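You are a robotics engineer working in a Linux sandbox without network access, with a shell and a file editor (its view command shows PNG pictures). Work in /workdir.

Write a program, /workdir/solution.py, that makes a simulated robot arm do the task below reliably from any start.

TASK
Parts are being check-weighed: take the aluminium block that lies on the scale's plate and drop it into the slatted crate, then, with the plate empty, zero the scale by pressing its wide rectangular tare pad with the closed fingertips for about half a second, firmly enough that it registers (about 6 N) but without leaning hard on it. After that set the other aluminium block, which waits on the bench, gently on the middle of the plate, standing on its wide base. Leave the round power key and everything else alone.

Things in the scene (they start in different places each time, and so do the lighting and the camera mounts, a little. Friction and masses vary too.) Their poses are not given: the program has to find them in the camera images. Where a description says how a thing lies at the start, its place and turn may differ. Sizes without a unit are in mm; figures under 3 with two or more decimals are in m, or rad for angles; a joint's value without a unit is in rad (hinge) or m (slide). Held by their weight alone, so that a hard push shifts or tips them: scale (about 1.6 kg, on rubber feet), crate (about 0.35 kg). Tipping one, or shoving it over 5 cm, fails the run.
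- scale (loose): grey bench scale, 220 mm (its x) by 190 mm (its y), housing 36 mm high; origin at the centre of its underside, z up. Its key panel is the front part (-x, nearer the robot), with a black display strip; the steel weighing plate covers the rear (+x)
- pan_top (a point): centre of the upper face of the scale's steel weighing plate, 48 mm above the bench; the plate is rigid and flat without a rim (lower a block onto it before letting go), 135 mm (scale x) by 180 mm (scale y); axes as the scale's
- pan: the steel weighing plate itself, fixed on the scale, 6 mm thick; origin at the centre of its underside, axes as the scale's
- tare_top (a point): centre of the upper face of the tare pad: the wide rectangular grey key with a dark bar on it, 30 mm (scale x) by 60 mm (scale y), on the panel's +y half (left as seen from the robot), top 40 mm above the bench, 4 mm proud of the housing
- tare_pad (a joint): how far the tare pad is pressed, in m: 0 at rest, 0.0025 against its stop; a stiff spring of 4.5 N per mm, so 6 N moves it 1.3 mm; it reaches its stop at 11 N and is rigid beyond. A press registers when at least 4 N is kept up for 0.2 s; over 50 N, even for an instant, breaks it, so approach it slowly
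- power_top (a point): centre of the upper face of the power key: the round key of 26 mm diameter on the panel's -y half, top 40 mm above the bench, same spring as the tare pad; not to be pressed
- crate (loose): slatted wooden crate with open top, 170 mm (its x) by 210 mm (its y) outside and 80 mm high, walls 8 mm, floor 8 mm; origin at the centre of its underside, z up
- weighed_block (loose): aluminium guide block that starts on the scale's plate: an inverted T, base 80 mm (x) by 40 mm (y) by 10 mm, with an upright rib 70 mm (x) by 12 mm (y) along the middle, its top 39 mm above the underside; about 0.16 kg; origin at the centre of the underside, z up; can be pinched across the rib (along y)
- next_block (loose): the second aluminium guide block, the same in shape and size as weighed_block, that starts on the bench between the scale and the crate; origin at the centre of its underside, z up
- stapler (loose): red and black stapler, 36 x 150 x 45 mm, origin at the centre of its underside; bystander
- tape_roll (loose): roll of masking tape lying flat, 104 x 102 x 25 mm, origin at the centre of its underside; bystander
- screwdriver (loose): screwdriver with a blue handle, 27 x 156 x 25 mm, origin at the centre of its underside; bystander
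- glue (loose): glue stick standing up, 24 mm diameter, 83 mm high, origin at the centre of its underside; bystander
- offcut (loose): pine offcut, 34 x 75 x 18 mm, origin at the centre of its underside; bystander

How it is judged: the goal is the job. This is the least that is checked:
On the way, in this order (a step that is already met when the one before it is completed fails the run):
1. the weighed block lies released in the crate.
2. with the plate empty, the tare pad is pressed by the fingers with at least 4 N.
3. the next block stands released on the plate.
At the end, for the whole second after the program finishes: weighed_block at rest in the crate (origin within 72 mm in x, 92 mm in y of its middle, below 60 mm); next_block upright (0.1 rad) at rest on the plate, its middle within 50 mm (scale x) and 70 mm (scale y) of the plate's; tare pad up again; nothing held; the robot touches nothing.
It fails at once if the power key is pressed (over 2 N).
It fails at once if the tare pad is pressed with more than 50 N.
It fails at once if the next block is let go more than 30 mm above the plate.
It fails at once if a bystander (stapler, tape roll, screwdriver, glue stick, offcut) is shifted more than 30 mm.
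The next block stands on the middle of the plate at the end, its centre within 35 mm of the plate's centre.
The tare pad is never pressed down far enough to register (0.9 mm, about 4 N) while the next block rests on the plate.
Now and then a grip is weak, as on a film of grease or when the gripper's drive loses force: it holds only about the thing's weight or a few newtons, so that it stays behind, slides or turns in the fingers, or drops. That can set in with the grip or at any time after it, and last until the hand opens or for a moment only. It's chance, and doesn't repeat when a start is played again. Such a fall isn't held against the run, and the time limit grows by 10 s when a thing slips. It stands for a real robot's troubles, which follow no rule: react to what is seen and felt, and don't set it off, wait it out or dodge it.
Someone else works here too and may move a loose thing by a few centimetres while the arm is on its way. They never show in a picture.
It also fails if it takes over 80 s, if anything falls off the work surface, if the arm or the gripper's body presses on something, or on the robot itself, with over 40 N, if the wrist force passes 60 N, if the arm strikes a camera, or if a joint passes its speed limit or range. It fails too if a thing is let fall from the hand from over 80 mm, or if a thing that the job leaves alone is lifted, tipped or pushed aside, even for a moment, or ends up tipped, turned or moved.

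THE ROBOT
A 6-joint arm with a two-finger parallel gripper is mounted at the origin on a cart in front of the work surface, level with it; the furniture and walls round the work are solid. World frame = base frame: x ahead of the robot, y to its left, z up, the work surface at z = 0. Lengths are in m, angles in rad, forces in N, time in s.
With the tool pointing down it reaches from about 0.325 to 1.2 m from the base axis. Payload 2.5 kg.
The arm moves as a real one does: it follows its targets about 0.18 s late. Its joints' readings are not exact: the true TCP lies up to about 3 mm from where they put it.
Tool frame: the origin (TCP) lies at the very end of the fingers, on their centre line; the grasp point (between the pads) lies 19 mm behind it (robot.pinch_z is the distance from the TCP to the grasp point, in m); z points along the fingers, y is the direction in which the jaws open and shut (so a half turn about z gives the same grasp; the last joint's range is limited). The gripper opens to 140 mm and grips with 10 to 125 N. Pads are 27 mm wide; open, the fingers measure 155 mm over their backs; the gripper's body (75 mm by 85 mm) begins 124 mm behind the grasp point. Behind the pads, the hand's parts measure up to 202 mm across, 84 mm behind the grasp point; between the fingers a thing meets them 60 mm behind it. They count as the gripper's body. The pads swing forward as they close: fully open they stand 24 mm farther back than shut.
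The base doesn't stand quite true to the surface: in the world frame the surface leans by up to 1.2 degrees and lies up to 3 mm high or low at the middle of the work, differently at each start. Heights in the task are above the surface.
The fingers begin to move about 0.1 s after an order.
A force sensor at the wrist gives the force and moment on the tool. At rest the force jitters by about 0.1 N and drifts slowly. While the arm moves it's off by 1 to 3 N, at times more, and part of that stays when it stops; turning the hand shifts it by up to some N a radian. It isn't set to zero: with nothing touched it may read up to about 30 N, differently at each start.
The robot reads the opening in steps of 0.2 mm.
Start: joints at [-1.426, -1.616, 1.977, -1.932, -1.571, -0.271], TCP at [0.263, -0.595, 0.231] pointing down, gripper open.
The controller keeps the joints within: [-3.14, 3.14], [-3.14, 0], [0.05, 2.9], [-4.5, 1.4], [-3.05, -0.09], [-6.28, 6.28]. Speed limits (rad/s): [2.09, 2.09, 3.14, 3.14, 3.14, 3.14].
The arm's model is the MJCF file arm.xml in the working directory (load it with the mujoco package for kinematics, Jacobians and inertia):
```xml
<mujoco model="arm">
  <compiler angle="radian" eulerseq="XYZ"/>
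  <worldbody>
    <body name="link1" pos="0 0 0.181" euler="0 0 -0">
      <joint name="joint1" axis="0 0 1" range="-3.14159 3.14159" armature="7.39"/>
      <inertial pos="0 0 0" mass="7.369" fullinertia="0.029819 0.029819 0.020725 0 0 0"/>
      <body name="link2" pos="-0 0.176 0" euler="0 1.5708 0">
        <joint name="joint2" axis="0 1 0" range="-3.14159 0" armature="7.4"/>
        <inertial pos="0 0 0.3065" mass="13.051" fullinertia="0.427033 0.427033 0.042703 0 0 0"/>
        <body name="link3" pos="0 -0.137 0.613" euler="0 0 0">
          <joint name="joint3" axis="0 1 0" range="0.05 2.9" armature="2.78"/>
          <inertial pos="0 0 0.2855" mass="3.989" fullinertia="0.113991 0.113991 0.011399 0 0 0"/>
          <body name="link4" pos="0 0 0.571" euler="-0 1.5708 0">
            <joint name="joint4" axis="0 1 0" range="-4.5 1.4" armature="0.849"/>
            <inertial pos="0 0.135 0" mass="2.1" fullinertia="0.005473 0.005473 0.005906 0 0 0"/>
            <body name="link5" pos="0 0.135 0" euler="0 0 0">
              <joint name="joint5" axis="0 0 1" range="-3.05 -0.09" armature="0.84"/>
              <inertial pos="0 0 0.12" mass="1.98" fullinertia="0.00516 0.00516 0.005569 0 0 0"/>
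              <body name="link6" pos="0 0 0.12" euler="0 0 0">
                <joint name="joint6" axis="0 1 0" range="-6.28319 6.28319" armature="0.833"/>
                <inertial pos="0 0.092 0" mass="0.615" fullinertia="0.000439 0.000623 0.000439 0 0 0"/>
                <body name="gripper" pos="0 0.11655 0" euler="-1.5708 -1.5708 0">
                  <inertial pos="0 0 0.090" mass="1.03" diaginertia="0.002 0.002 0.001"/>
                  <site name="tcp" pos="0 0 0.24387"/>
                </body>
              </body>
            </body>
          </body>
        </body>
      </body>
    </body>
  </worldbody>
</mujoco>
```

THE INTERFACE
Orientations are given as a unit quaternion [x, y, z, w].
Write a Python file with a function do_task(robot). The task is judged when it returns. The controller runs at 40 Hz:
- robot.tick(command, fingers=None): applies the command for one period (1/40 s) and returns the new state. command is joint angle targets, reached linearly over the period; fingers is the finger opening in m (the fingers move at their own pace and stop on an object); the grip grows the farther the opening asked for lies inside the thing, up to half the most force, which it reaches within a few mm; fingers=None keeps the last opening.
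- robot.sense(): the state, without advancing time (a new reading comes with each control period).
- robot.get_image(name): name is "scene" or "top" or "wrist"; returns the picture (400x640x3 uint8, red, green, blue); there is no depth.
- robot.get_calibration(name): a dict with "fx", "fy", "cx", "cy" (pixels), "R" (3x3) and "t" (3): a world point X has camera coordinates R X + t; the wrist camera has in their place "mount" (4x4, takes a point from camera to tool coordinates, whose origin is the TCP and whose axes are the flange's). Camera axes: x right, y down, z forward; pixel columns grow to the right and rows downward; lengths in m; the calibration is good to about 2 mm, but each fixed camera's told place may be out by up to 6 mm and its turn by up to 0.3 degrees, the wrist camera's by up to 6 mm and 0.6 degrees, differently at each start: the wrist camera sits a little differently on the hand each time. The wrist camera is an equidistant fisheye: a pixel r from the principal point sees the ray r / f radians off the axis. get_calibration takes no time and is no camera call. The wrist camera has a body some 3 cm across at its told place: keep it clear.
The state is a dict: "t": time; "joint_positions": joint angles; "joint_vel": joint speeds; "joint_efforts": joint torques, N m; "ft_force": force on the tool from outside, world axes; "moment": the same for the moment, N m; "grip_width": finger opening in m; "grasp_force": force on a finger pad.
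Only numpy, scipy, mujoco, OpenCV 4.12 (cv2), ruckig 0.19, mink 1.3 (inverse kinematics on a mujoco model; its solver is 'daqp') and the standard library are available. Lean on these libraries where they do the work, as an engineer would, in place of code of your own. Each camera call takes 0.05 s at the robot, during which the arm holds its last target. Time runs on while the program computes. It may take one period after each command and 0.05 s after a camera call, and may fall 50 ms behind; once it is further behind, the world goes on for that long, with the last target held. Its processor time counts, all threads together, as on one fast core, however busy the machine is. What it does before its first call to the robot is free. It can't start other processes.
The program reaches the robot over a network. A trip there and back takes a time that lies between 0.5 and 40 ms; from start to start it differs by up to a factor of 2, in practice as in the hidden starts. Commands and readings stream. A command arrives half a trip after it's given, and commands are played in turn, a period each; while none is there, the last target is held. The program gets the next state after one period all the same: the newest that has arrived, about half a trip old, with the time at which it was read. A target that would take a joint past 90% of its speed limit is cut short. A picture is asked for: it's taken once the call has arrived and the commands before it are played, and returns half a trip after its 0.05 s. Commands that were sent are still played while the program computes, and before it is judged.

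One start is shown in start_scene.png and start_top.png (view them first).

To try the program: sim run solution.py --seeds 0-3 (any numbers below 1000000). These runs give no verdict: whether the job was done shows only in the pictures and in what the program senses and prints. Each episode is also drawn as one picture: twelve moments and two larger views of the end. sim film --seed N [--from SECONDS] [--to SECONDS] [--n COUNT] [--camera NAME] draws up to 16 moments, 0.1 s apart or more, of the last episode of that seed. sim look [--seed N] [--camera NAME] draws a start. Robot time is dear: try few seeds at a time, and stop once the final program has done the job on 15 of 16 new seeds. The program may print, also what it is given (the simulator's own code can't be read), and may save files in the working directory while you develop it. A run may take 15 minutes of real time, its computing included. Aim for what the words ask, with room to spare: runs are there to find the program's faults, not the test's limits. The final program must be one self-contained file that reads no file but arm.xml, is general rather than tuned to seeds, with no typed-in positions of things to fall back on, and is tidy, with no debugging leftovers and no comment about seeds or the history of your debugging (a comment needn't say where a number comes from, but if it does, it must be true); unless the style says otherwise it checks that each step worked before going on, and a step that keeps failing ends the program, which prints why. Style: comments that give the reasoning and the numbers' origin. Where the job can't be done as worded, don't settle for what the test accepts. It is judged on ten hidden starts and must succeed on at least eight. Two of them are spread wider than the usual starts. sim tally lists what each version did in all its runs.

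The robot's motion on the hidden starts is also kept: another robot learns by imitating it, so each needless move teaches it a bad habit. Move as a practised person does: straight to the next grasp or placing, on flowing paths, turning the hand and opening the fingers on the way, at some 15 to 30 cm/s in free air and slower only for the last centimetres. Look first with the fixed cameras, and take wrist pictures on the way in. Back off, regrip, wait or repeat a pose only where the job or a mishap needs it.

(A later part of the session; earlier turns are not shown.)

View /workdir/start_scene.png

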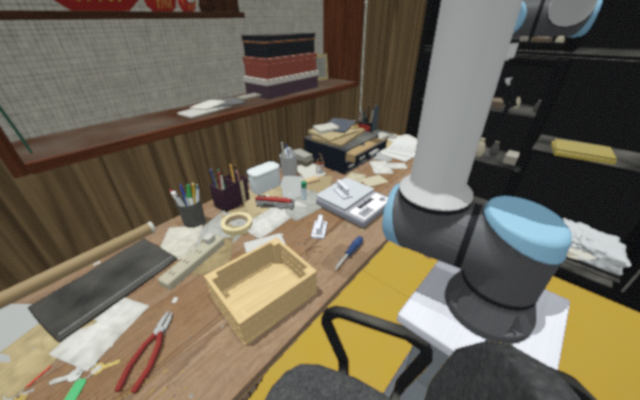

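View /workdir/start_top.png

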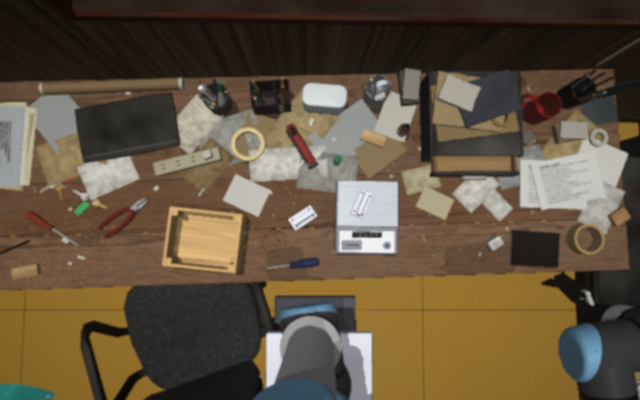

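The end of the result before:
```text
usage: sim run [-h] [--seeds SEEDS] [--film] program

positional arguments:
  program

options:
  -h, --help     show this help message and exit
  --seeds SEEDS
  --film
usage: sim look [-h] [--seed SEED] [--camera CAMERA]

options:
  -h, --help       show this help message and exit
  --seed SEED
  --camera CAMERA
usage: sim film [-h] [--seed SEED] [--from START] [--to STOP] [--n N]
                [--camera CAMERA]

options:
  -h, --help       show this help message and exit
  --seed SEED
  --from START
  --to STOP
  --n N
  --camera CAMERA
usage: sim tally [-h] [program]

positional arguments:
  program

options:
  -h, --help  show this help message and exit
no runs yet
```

```bash
cd /workdir; for s in 0 1 2 3 4 5; do sim look --seed $s --camera top; done; sim look --seed 0 --camera wrist; sim look --seed 1; ls pics
```

```text
picture: /workdir/pics/look_1.png
picture: /workdir/pics/look_2.png
picture: /workdir/pics/look_3.png
picture: /workdir/pics/look_4.png
picture: /workdir/pics/look_5.png
picture: /workdir/pics/look_6.png
picture: /workdir/pics/look_7.png
picture: /workdir/pics/look_8.png
look_1.png
look_2.png
look_3.png
look_4.png
look_5.png
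look_6.png
look_7.png
look_8.png
```

```bash
cd /workdir; python3 -c "
import cv2,numpy as np
I=[cv2.imread(f'pics/look_{i}.png') for i in range(1,9)]
print([i.shape for i in I])
cv2.imwrite('m.png',np.vstack([np.hstack(I[0:2]),np.hstack(I[2:4]),np.hstack(I[4:6]),np.hstack(I[6:8])]))"
```

View /workdir/m.png

```text
[(400, 640, 3), (400, 640, 3), (400, 640, 3), (400, 640, 3), (400, 640, 3), (400, 640, 3), (400, 640, 3), (400, 640, 3)]
```

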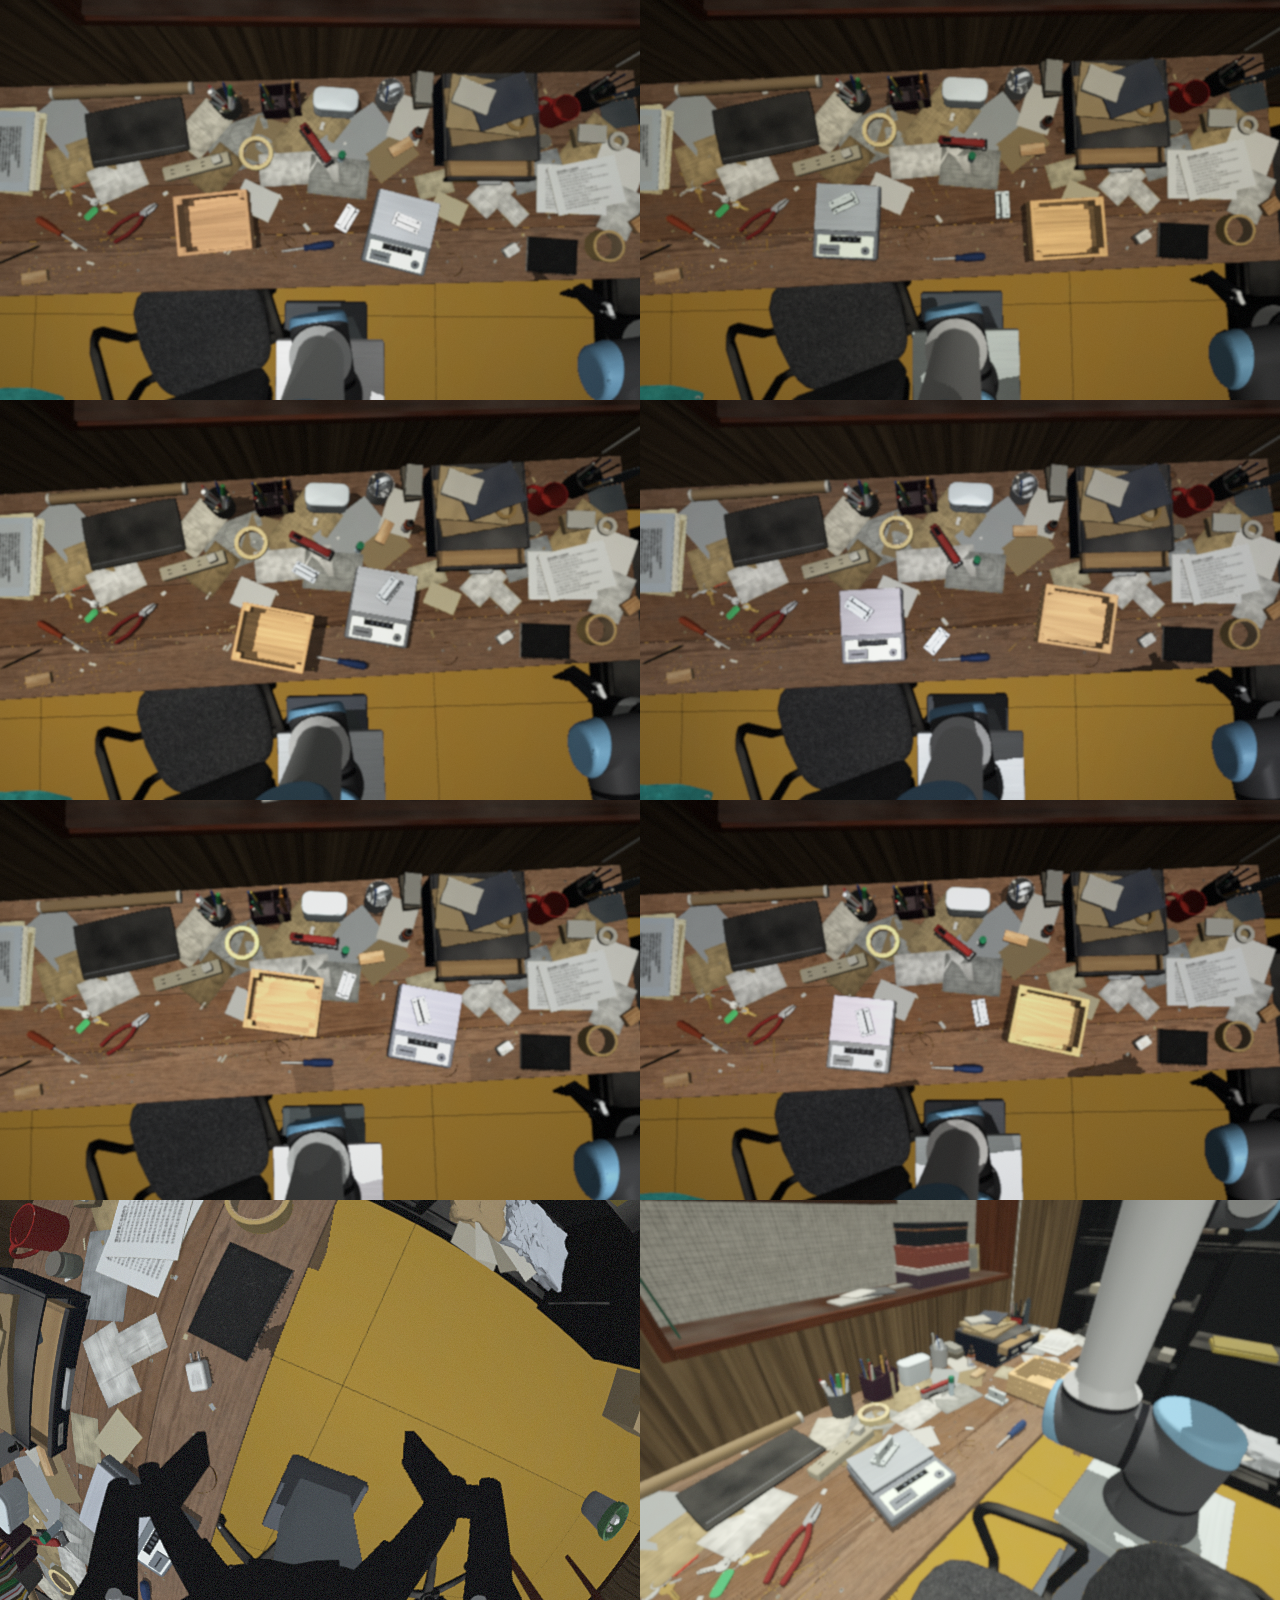

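```bash
cd /workdir; mkdir -p d; cat > probe0.py <<'E'
import pickle, time, numpy as np, os
def do_task(robot):
    s=robot.sense()
    out={'s':s}
    for n in ('top','scene','wrist'):
        out[n]=(robot.get_image(n),robot.get_calibration(n))
    print(s, robot.pinch_z, [a for a in dir(robot) if not a.startswith('_')])
    for n in ('top','scene','wrist'): print(n,out[n][1])
    k=len([f for f in os.listdir('/workdir/d') if f.startswith('s')])
    pickle.dump(out,open(f'/workdir/d/s{time.time():.3f}.pkl','wb'))
E
time sim run probe0.py --seeds 0-1; ls d
```

```text
seed 0: ran (1.53 s)
  peaks (forces smoothed over 0.04 s; joint_speed as a share of its limit): {'wrist_N': 0.03, 'joint_speed': 0.0}
  printed:
    {'t': 0.0, 'joint_positions': array([-1.4260021 , -1.61630107,  1.97740433, -1.93189925, -1.57079991,
           -0.27100587]), 'joint_vel': array([ 5.50254376e-04, -3.68930585e-04, -2.59393683e-03, -6.08181964e-04,
           -1.80898254e-03, -2.32909836e-05]), 'joint_efforts': array([-4.02937734e-01, -3.95637392e+01, -4.48181639e+01, -4.27938161e+00,
           -3.97740212e-03,  2.36906922e-03]), 'ft_force': array([  4.32559702,   8.12928768, -13.60478639]), 'moment': array([ 0.25652982, -0.01847355,  0.071027  ]), 'grasp_force': 0.0, 'grip_width': 0.14007999999999998} 0.0188 ['MotionError', 'get_calibration', 'get_image', 'pinch_z', 'sense', 'tick']
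    top {'fx': 452.42780753013716, 'fy': 452.42780753013716, 'cx': 317.04535403821393, 'cy': 198.81799518546558, 'R': array([[ 0.00267769, -0.99995161, -0.00946644],
           [-0.9971927 , -0.00196168, -0.07485239],
           [ 0.0748302 ,  0.00964029, -0.99714969]]), 't': array([0.03972489, 0.57351364, 1.33514166])}
    scene {'fx': 280.01629592322377, 'fy': 280.01629592322377, 'cx': 315.3205771658671, 'cy': 198.74391597783298, 'R': array([[-0.75542111, -0.65458655, -0.02924712],
           [-0.34899993,  0.43973594, -0.82754538],
           [ 0.55456108, -0.61493801, -0.56063647]]), 't': array([0.41368344, 0.23313907, 0.65990512])}
    wrist {'fx': 309.70691628693146, 'fy': 309.70691628693146, 'cx': 317.3438821815895, 'cy': 199.4340067417667, 'mount': array([[-1.05781043e-03, -9.68902937e-01, -2.47438842e-01,
             8.30328871e-02],
           [ 9.99999069e-01, -8.11604583e-04, -1.09701203e-03,
             9.93955684e-03],
           [ 8.62075678e-04, -2.47439772e-01,  9.68902893e-01,
            -2.22473289e-01],
           [ 0.00000000e+00,  0.00000000e+00,  0.00000000e+00,
             1.00000000e+00]])}
seed 1: ran (1.51 s)
  peaks (forces smoothed over 0.04 s; joint_speed as a share of its limit): {'wrist_N': 0.05, 'joint_speed': 0.0}
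  printed:
    {'t': 0.0, 'joint_positions': array([-1.42599959, -1.6162985 ,  1.97740039, -1.93190199, -1.57079925,
           -0.27099862]), 'joint_vel': array([-4.46885279e-04,  3.59757751e-04, -1.70460804e-03, -2.98109924e-05,
            2.87235239e-03,  1.55430564e-03]), 'joint_efforts': array([ 6.45329027e-01, -4.03526210e+01, -4.46344743e+01, -4.25428580e+00,
            4.48802676e-02,  5.87944176e-03]), 'ft_force': array([ 1.1596101 , -7.88144013, -3.51172758]), 'moment': array([0.02158723, 0.00450355, 0.00435868]), 'grasp_force': 0.0, 'grip_width': 0.14007999999999998} 0.0188 ['MotionError', 'get_calibration', 'get_image', 'pinch_z', 'sense', 'tick']
    top {'fx': 452.42780753013716, 'fy': 452.42780753013716, 'cx': 317.04535403821393, 'cy': 198.81799518546558, 'R': array([[-0.01918993, -0.99979104,  0.00704378],
           [-0.99923545,  0.0189383 , -0.03420313],
           [ 0.03406259, -0.00769475, -0.99939008]]), 't': array([0.03391665, 0.53962467, 1.35108299])}
    scene {'fx': 280.01629592322377, 'fy': 280.01629592322377, 'cx': 315.3205771658671, 'cy': 198.74391597783298, 'R': array([[-0.7225604 , -0.6912596 ,  0.00816256],
           [-0.39479038,  0.40291663, -0.82571105],
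           [ 0.56749186, -0.59984861, -0.56403425]]), 't': array([0.44823107, 0.2554496 , 0.6543822 ])}
    wrist {'fx': 309.70691628693146, 'fy': 309.70691628693146, 'cx': 317.3438821815895, 'cy': 199.4340067417667, 'mount': array([[-1.05781043e-03, -9.68902937e-01, -2.47438842e-01,
             8.30337416e-02],
           [ 9.99999069e-01, -8.11604583e-04, -1.09701203e-03,
             9.93118682e-03],
           [ 8.62075678e-04, -2.47439772e-01,  9.68902893e-01,
            -2.22478647e-01],
           [ 0.00000000e+00,  0.00000000e+00,  0.00000000e+00,
             1.00000000e+00]])}
2 run
s1799220825.366.pkl
s1799220825.434.pkl

real	0m15.184s
user	0m0.082s
sys	0m0.019s
```

```bash
cd /workdir; cat > z.py <<'E'
import pickle,glob,cv2,numpy as np
rows=[]
for f in sorted(glob.glob('d/s*.pkl')):
    d=pickle.load(open(f,'rb'))
    im=d['top'][0][130:290,150:490,::-1]
    rows.append(cv2.resize(im,None,fx=4,fy=4,interpolation=cv2.INTER_CUBIC))
    for n in ('top','scene'):
        c=d[n][1]; print(n,-c['R'].T@c['t'])
cv2.imwrite('m.png',np.vstack(rows))
E
python3 z.py
```

View /workdir/m.png

```text
top [0.49384158 0.03408625 1.36847689]
scene [0.0533665  0.59944939 0.57636281]
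top [0.47188832 0.02797686 1.37464101]
scene [0.02791303 0.57407272 0.57499908]
```

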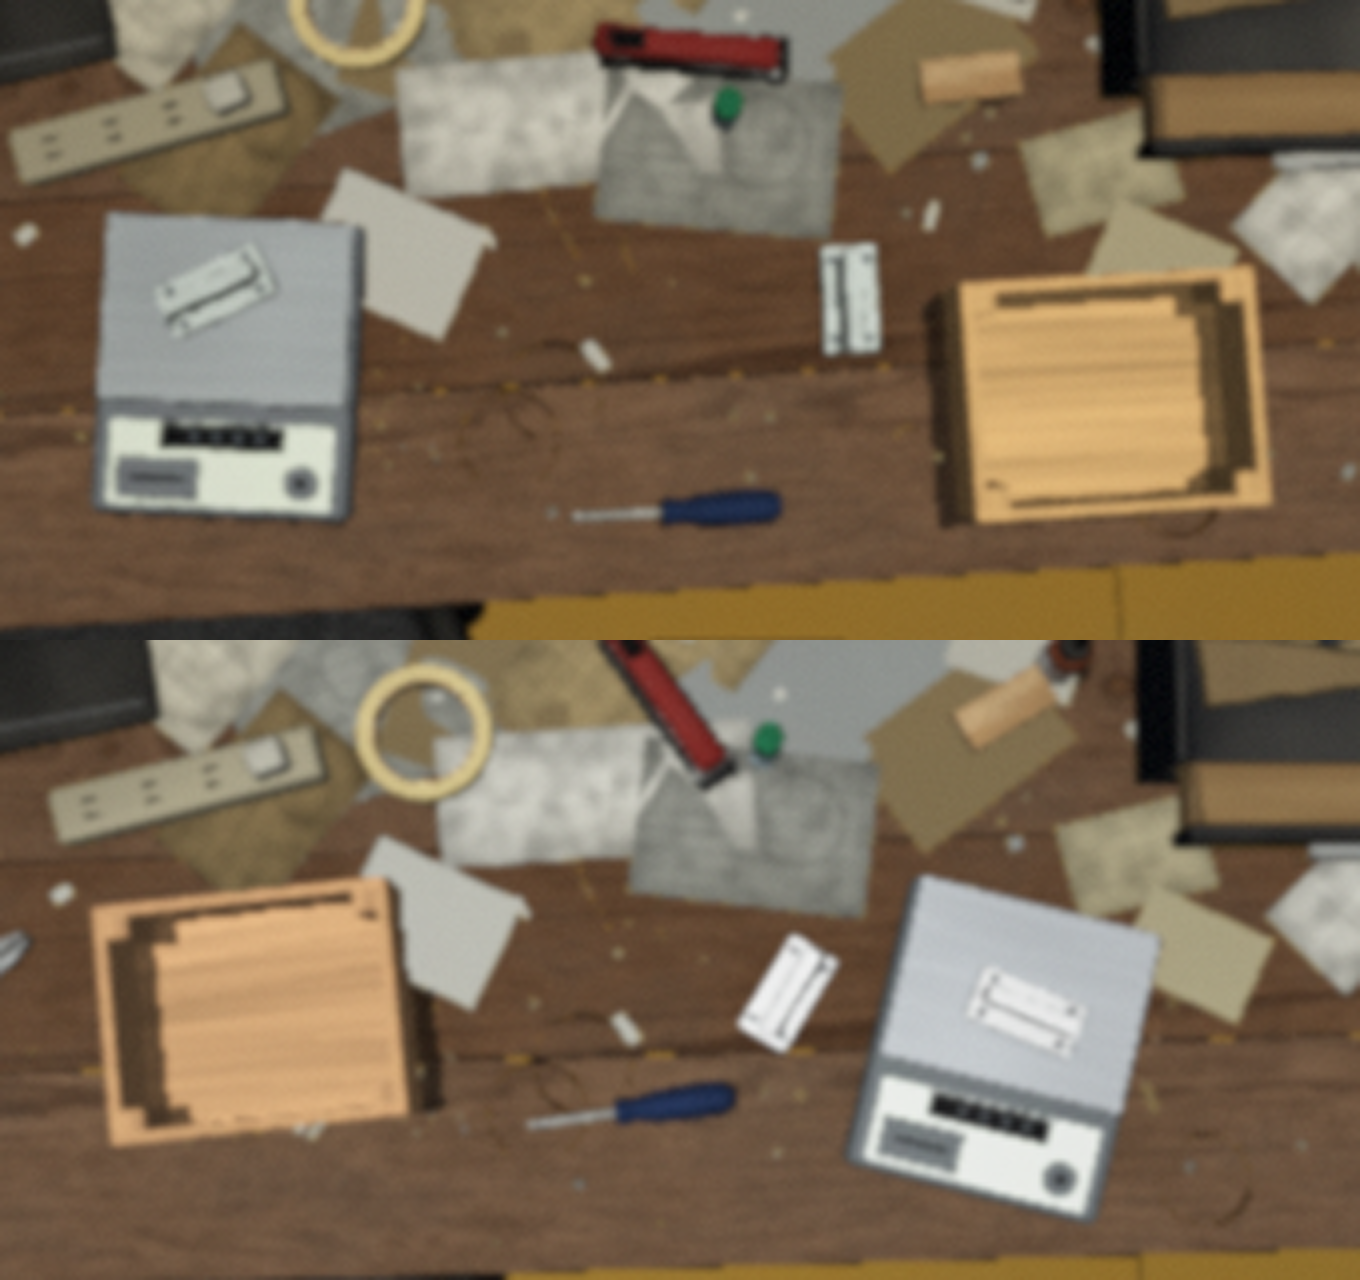

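```bash
cd /workdir; mkdir -p looks; time (for s in $(seq 0 47); do p=$(sim look --seed $s --camera top | awk '{print $2}'); cp $p looks/top_$s.png; done); python3 -c "
import cv2,numpy as np
I=[cv2.imread(f'looks/top_{i}.png')[110:310,140:500] for i in range(48)]
cv2.imwrite('m.png',np.vstack([np.hstack(I[i:i+5]) for i in range(0,45,5)]))"
```

View /workdir/m.png

```text

real	5m55.149s
user	0m4.955s
sys	0m1.670s
```

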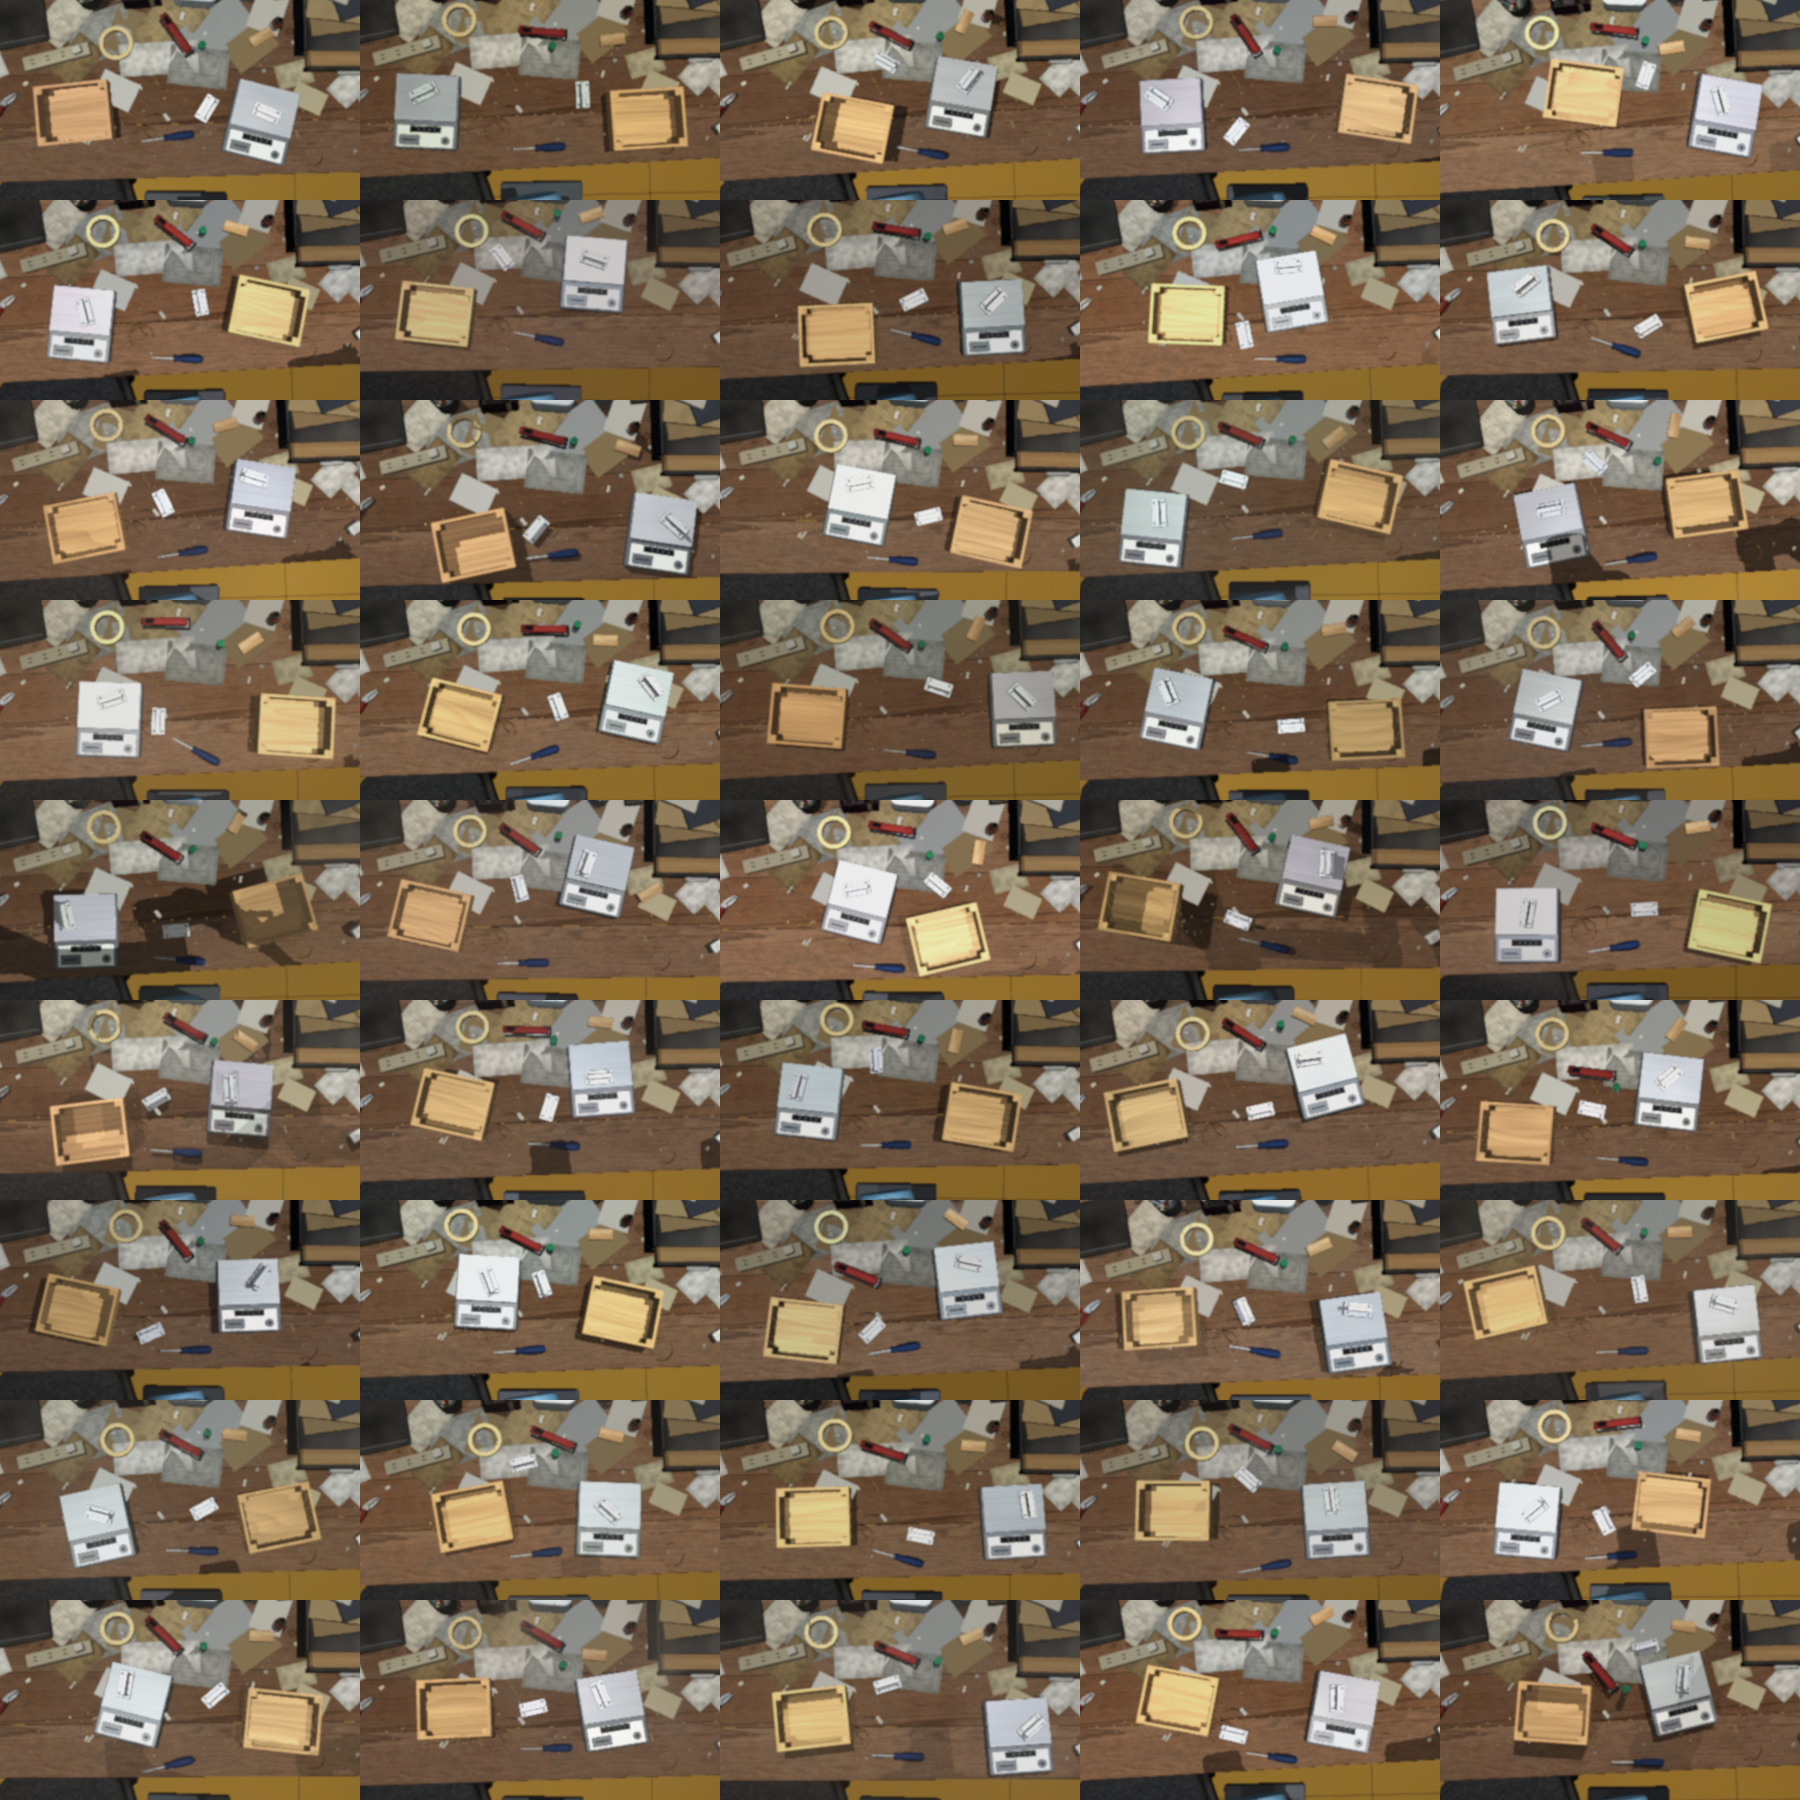

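```bash
cd /workdir; cat > probe1.py <<'E'
import pickle, time, numpy as np, os, mujoco, mink
from scipy.spatial.transform import Rotation as Rot
from ruckig import Ruckig, InputParameter, OutputParameter, Result
model=mujoco.MjModel.from_xml_path('arm.xml'); cfg=mink.Configuration(model)
task=mink.FrameTask('tcp','site',1.0,1.0)
def down(y): return Rot.from_euler('z',y).as_matrix()@np.diag([1,-1,-1.])
def ik(p,y):
    task.set_target(mink.SE3.from_rotation_and_translation(mink.SO3.from_matrix(down(y)),np.array(p)))
    for _ in range(3): cfg.integrate_inplace(mink.solve_ik(cfg,[task],1.0,'daqp',1e-9),1.0)
    return cfg.q.copy()
def do_task(robot):
    s=robot.sense(); out={'log':[],'pics':[]}
    for n in ('top','scene','wrist'): out[n]=(robot.get_image(n),robot.get_calibration(n))
    cfg.update(s['joint_positions']); T=cfg.get_transform_frame_to_world('tcp','site').as_matrix()
    yaw=np.arctan2(T[1,0],T[0,0]); print(T,yaw)
    otg=Ruckig(4,0.025); i=InputParameter(4); o=OutputParameter(4)
    i.current_position=[*T[:3,3],yaw]; i.max_velocity=[.25,.25,.2,1.2]; i.max_acceleration=[.8,.8,.8,3]; i.max_jerk=[5,5,5,20]
    def pic():
        a=robot.sense(); im=robot.get_image('wrist'); b=robot.sense()
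        out['pics'].append((im,a,b,len(out['log'])))
    def go(p,f,every=0,settle=0):
        i.target_position=p; k=0
        while True:
            r=otg.update(i,o); o.pass_to_input(i); x=o.new_position
            q=ik(x[:3],x[3]); s=robot.tick(q,f); out['log'].append((q,f,s)); k+=1
            if every and k%every==0: pic()
            if r==Result.Finished: break
        for _ in range(settle): out['log'].append((q,f,robot.tick(q,f)))
        if settle: pic()
    go([.55,-.25,.16,0.],0.05,20,20)
    go([.55,0.,.16,0.],0.0,12,20)
    go([.55,.25,.16,0.],0.05,12,20)
    go([.55,0.,.14,1.5],0.14,12,20)
    pickle.dump(out,open(f'/workdir/d/f{time.time():.3f}.pkl','wb'))
E
for s in 0 8 20; do sim run probe1.py --seeds $s; done; ls d
```

```text
seed 0: stopped at 6.02 s: the arm or the gripper's body pressed on something with over 40 N (arm upper on office_chair_c0) (6.02 s)
  peaks (forces smoothed over 0.04 s; joint_speed as a share of its limit): {'wrist_N': 5.99, 'joint_speed': 0.26}
  printed:
    [[ 4.03925345e-01 -9.14791952e-01 -8.01329803e-06  2.62543568e-01]
     [-9.14791952e-01 -4.03925345e-01  5.60450723e-06 -5.94629368e-01]
     [-8.36373228e-06  5.06669803e-06 -1.00000000e+00  2.31204620e-01]
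     [ 0.00000000e+00  0.00000000e+00  0.00000000e+00  1.00000000e+00]] -1.1549925544190027
seed 0 drawn, picture: /workdir/pics/film_3_0.png
1 run
seed 8: stopped at 5.84 s: the arm or the gripper's body pressed on something with over 40 N (arm upper on office_chair_c0) (5.84 s)
  peaks (forces smoothed over 0.04 s; joint_speed as a share of its limit): {'wrist_N': 6.86, 'joint_speed': 0.26}
  printed:
    [[ 4.03918517e-01 -9.14794967e-01 -3.89730992e-06  2.62546899e-01]
     [-9.14794967e-01 -4.03918517e-01 -3.49299440e-07 -5.94632933e-01]
     [-1.25465827e-06  3.70632801e-06 -1.00000000e+00  2.31209692e-01]
     [ 0.00000000e+00  0.00000000e+00  0.00000000e+00  1.00000000e+00]] -1.1550000192315748
seed 8 drawn, picture: /workdir/pics/film_4_8.png
1 run
seed 20: stopped at 5.96 s: the arm or the gripper's body pressed on something with over 40 N (arm upper on office_chair_c0) (5.96 s)
  peaks (forces smoothed over 0.04 s; joint_speed as a share of its limit): {'wrist_N': 3.91, 'joint_speed': 0.26}; upsets: ['crate was moved 26 mm at 1.3 s']
  printed:
    [[ 4.03922531e-01 -9.14793195e-01 -8.54409035e-06  2.62544550e-01]
     [-9.14793195e-01 -4.03922531e-01 -1.47194746e-07 -5.94632507e-01]
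     [-3.31649785e-06  7.87553098e-06 -1.00000000e+00  2.31206825e-01]
     [ 0.00000000e+00  0.00000000e+00  0.00000000e+00  1.00000000e+00]] -1.1549956308126839
seed 20 drawn, picture: /workdir/pics/film_5_20.png
1 run
s1799220825.366.pkl
s1799220825.434.pkl
```

View /workdir/pics/film_3_0.png

```bash
cd /workdir; sim film --seed 0 --from 4.5 --to 6.1 --n 6 --camera top; sim film --seed 0 --from 4.5 --to 6.1 --n 6 --camera scene
```

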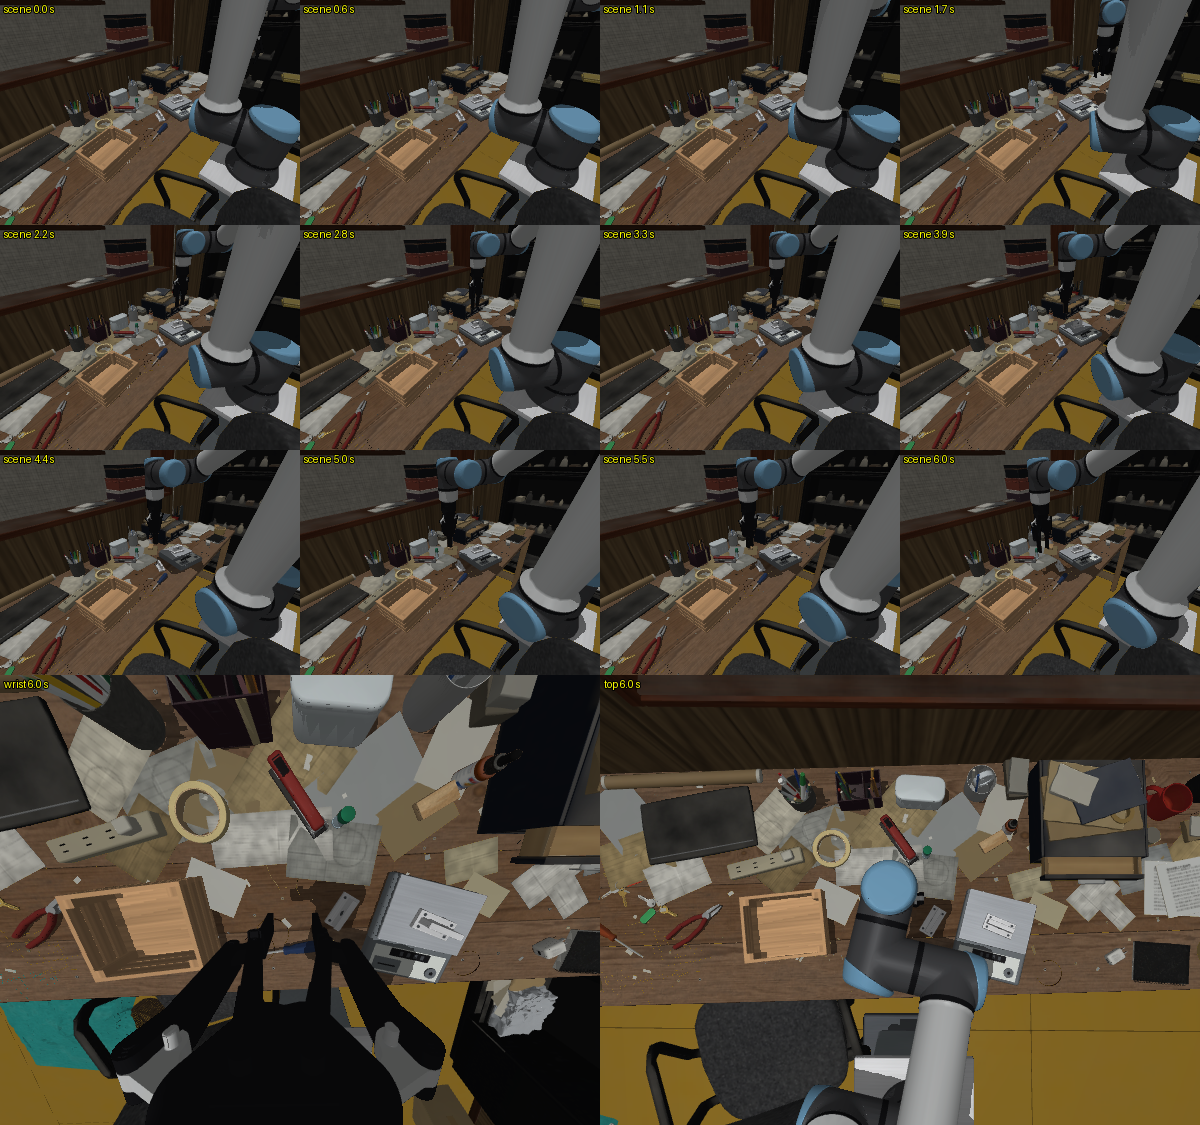

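```text
picture: /workdir/pics/part_0_0.png
picture: /workdir/pics/part_1_0.png
```

View /workdir/pics/part_0_0.png

View /workdir/pics/part_1_0.png

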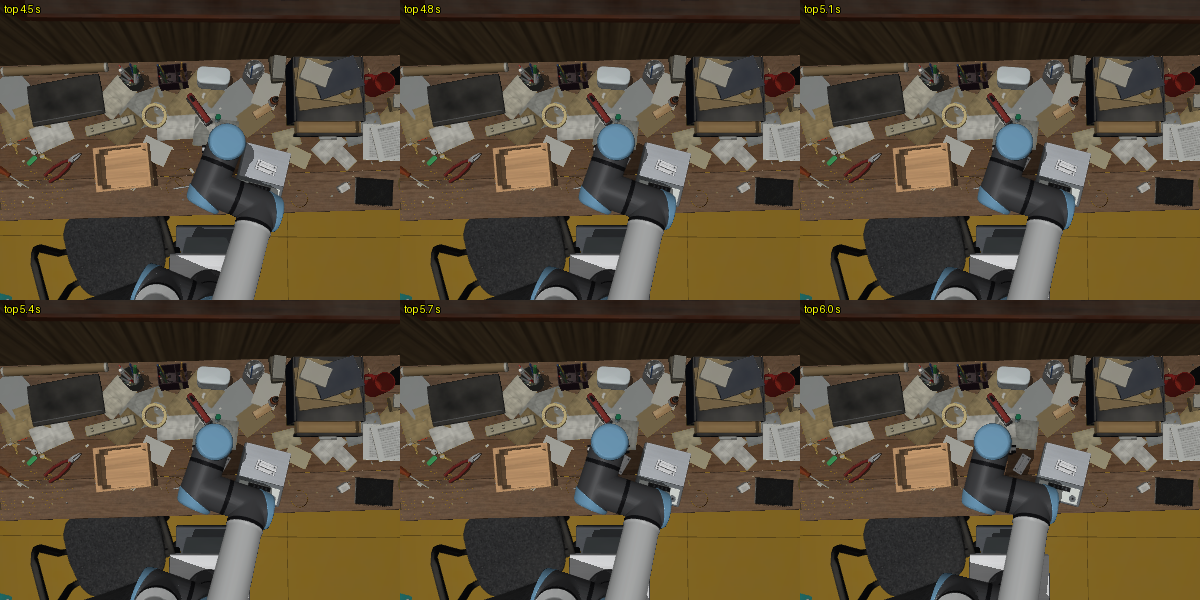

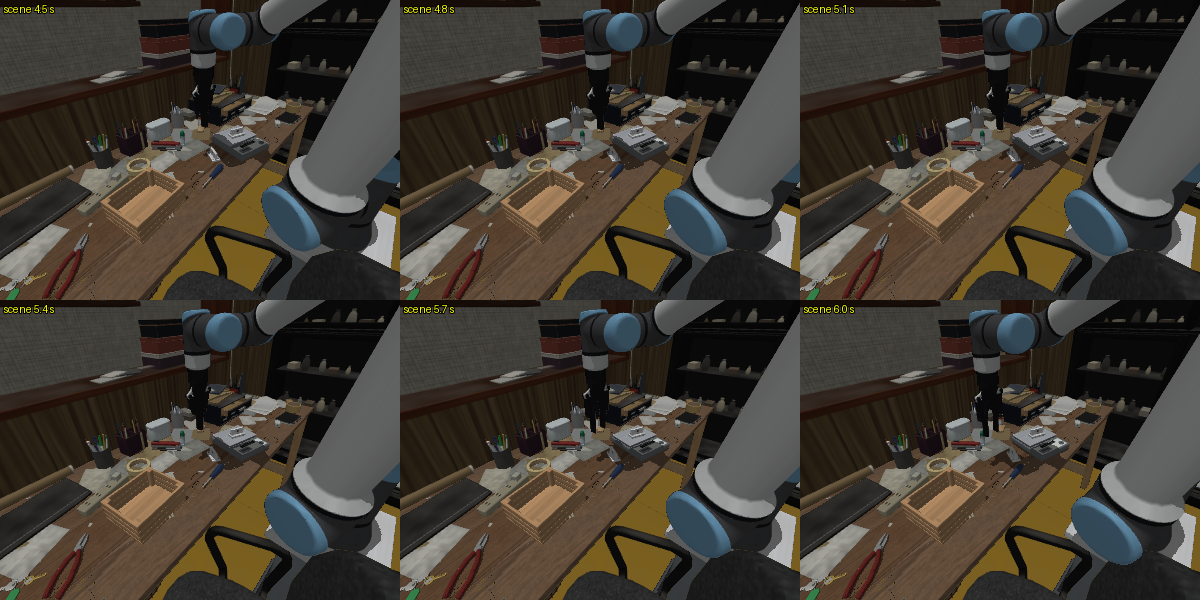

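```bash
cd /workdir; cat > z.py <<'E'
import pickle,glob,cv2,numpy as np
rows=[]
for f in sorted(glob.glob('d/s*.pkl')):
    d=pickle.load(open(f,'rb'))
    g=lambda a:(255*(a/255.)**0.5).astype(np.uint8)
    a=cv2.resize(g(d['top'][0][260:400,70:400,::-1]),None,fx=2.5,fy=2.5,interpolation=cv2.INTER_CUBIC)
    b=cv2.resize(g(d['scene'][0][260:400,290:620,::-1]),None,fx=2.5,fy=2.5,interpolation=cv2.INTER_CUBIC)
    rows.append(np.hstack([a,b]))
cv2.imwrite('m.png',np.vstack(rows))
E
python3 z.py; sim film --seed 0 --from 6.0 --to 6.1 --n 1 --camera top; sim film --seed 0 --from 6.0 --to 6.1 --n 1 --camera scene;  sim look --camera side
```

View /workdir/m.png

```text
picture: /workdir/pics/part_2_0.png
picture: /workdir/pics/part_3_0.png
refused: cameras: scene, top, wrist
```

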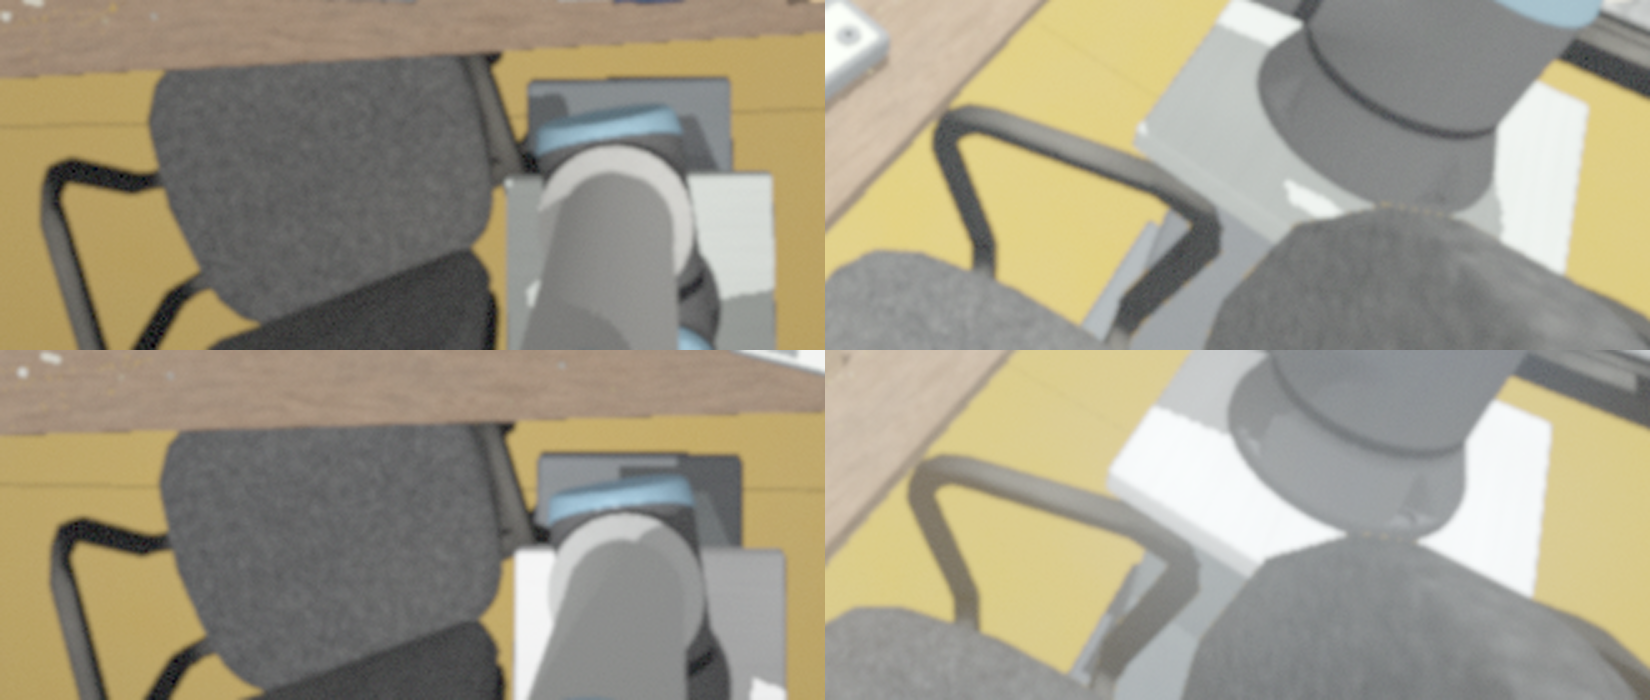

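```bash
cd /workdir; cat > z.py <<'E'
import pickle,glob,cv2,numpy as np
np.set_printoptions(precision=3,suppress=True)
from probe1 import *
d=pickle.load(open(sorted(glob.glob('d/s*.pkl'))[0],'rb'))
def ray(c,u,v,z):
    o=-c['R'].T@c['t']; r=c['R'].T@[(u-c['cx'])/c['fx'],(v-c['cy'])/c['fy'],1]
    return o+r*(z-o[2])/r[2]
for z in (-.2,-.1,0,.1,.2,.3):
    print(z,'top',[ray(d['top'][1],70+u/2.5,260+v/2.5,z) for u,v in ((470,250),(495,300),(497,345),(210,345))])
    print(z,'sc',[ray(d['scene'][1],290+(u-825)/2.5,260+v/2.5,z) for u,v in ((1205,345),(1225,285),(1295,228),(1380,207),(1460,215),(1560,270),(1645,320))])
cfg.update(d['s']['joint_positions'])
for p in ([.45,-.4,.16],[.55,-.25,.16],[.55,0,.16],[.55,.08,.16],[.55,.08,.05],[.55,.35,.1],[.45,.35,.05],[.65,.35,.05],[.45,0,.02]):
    for _ in range(5): q=ik(p,0)
    print(p,q,cfg.data.body('link2').xpos,cfg.data.body('link3').xpos)
E
python3 z.py
```

View /workdir/pics/part_2_0.png

View /workdir/pics/part_3_0.png

```text
-0.2 top [array([-0.001,  0.235, -0.2  ]), array([-0.069,  0.202, -0.2  ]), array([-0.13,  0.2 , -0.2 ]), array([-0.121,  0.591, -0.2  ])]
-0.2 sc [array([ 0.026,  0.176, -0.2  ]), array([ 0.034,  0.109, -0.2  ]), array([ 0.002, -0.002, -0.2  ]), array([-0.06 , -0.094, -0.2  ]), array([-0.127, -0.146, -0.2  ]), array([-0.215, -0.151, -0.2  ]), array([-0.282, -0.15 , -0.2  ])]
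-0.1 top [array([ 0.031,  0.222, -0.1  ]), array([-0.033,  0.191, -0.1  ]), array([-0.09 ,  0.189, -0.1  ]), array([-0.082,  0.555, -0.1  ])]
-0.1 sc [array([ 0.03 ,  0.231, -0.1  ]), array([ 0.036,  0.172, -0.1  ]), array([ 0.008,  0.075, -0.1  ]), array([-0.045, -0.005, -0.1  ]), array([-0.104, -0.05 , -0.1  ]), array([-0.18 , -0.054, -0.1  ]), array([-0.238, -0.053, -0.1  ])]
0 top [array([0.062, 0.209, 0.   ]), array([0.002, 0.18 , 0.   ]), array([-0.05 ,  0.179,  0.   ]), array([-0.043,  0.52 ,  0.   ])]
0 sc [array([0.033, 0.285, 0.   ]), array([0.039, 0.235, 0.   ]), array([0.015, 0.153, 0.   ]), array([-0.031,  0.085,  0.   ]), array([-0.08 ,  0.046,  0.   ]), array([-0.146,  0.043,  0.   ]), array([-0.195,  0.043,  0.   ])]
0.1 top [array([0.094, 0.196, 0.1  ]), array([0.038, 0.17 , 0.1  ]), array([-0.011,  0.168,  0.1  ]), array([-0.004,  0.484,  0.1  ])]
0.1 sc [array([0.037, 0.34 , 0.1  ]), array([0.041, 0.299, 0.1  ]), array([0.022, 0.23 , 0.1  ]), array([-0.016,  0.174,  0.1  ]), array([-0.057,  0.142,  0.1  ]), array([-0.111,  0.139,  0.1  ]), array([-0.152,  0.14 ,  0.1  ])]
0.2 top [array([0.125, 0.184, 0.2  ]), array([0.074, 0.159, 0.2  ]), array([0.029, 0.158, 0.2  ]), array([0.035, 0.449, 0.2  ])]
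0.2 sc [array([0.04 , 0.394, 0.2  ]), array([0.044, 0.362, 0.2  ]), array([0.028, 0.308, 0.2  ]), array([-0.001,  0.263,  0.2  ]), array([-0.034,  0.238,  0.2  ]), array([-0.077,  0.236,  0.2  ]), array([-0.109,  0.236,  0.2  ])]
0.3 top [array([0.157, 0.171, 0.3  ]), array([0.11 , 0.148, 0.3  ]), array([0.069, 0.147, 0.3  ]), array([0.075, 0.413, 0.3  ])]
0.3 sc [array([0.044, 0.449, 0.3  ]), array([0.046, 0.425, 0.3  ]), array([0.035, 0.385, 0.3  ]), array([0.013, 0.353, 0.3  ]), array([-0.011,  0.334,  0.3  ]), array([-0.042,  0.332,  0.3  ]), array([-0.066,  0.333,  0.3  ])]
[0.45, -0.4, 0.16] [-1.02  -1.645  2.142 -2.067 -1.571 -1.02 ] [0.15  0.092 0.181] [0.009 0.059 0.792]
[0.55, -0.25, 0.16] [-0.719 -1.642  2.138 -2.067 -1.571 -0.719] [0.116 0.132 0.181] [-0.007  0.058  0.792]
[0.55, 0, 0.16] [-0.322 -1.742  2.224 -2.053 -1.571 -0.322] [0.056 0.167 0.181] [-0.087  0.07   0.785]
[0.55, 0.08, 0.16] [-0.174 -1.731  2.215 -2.055 -1.571 -0.174] [0.03  0.173 0.181] [-0.089  0.055  0.786]
[0.55, 0.08, 0.05] [-0.174 -1.596  2.332 -2.307 -1.571 -0.174] [0.03  0.173 0.181] [-0.008  0.041  0.794]
[0.55, 0.35, 0.1] [ 0.297 -1.499  2.12  -2.191 -1.571  0.297] [-0.051  0.168  0.181] [0.03  0.05  0.792]
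[0.45, 0.35, 0.05] [ 0.351 -1.571  2.308 -2.307 -1.571  0.351] [-0.06   0.165  0.181] [-0.013  0.037  0.794]
[0.65, 0.35, 0.05] [ 0.256 -1.312  2.001 -2.26  -1.571  0.256] [-0.045  0.17   0.181] [0.142 0.077 0.774]
[0.45, 0, 0.02] [-0.397 -1.749  2.535 -2.356 -1.571 -0.397] [0.068 0.162 0.181] [-0.085  0.078  0.784]
```

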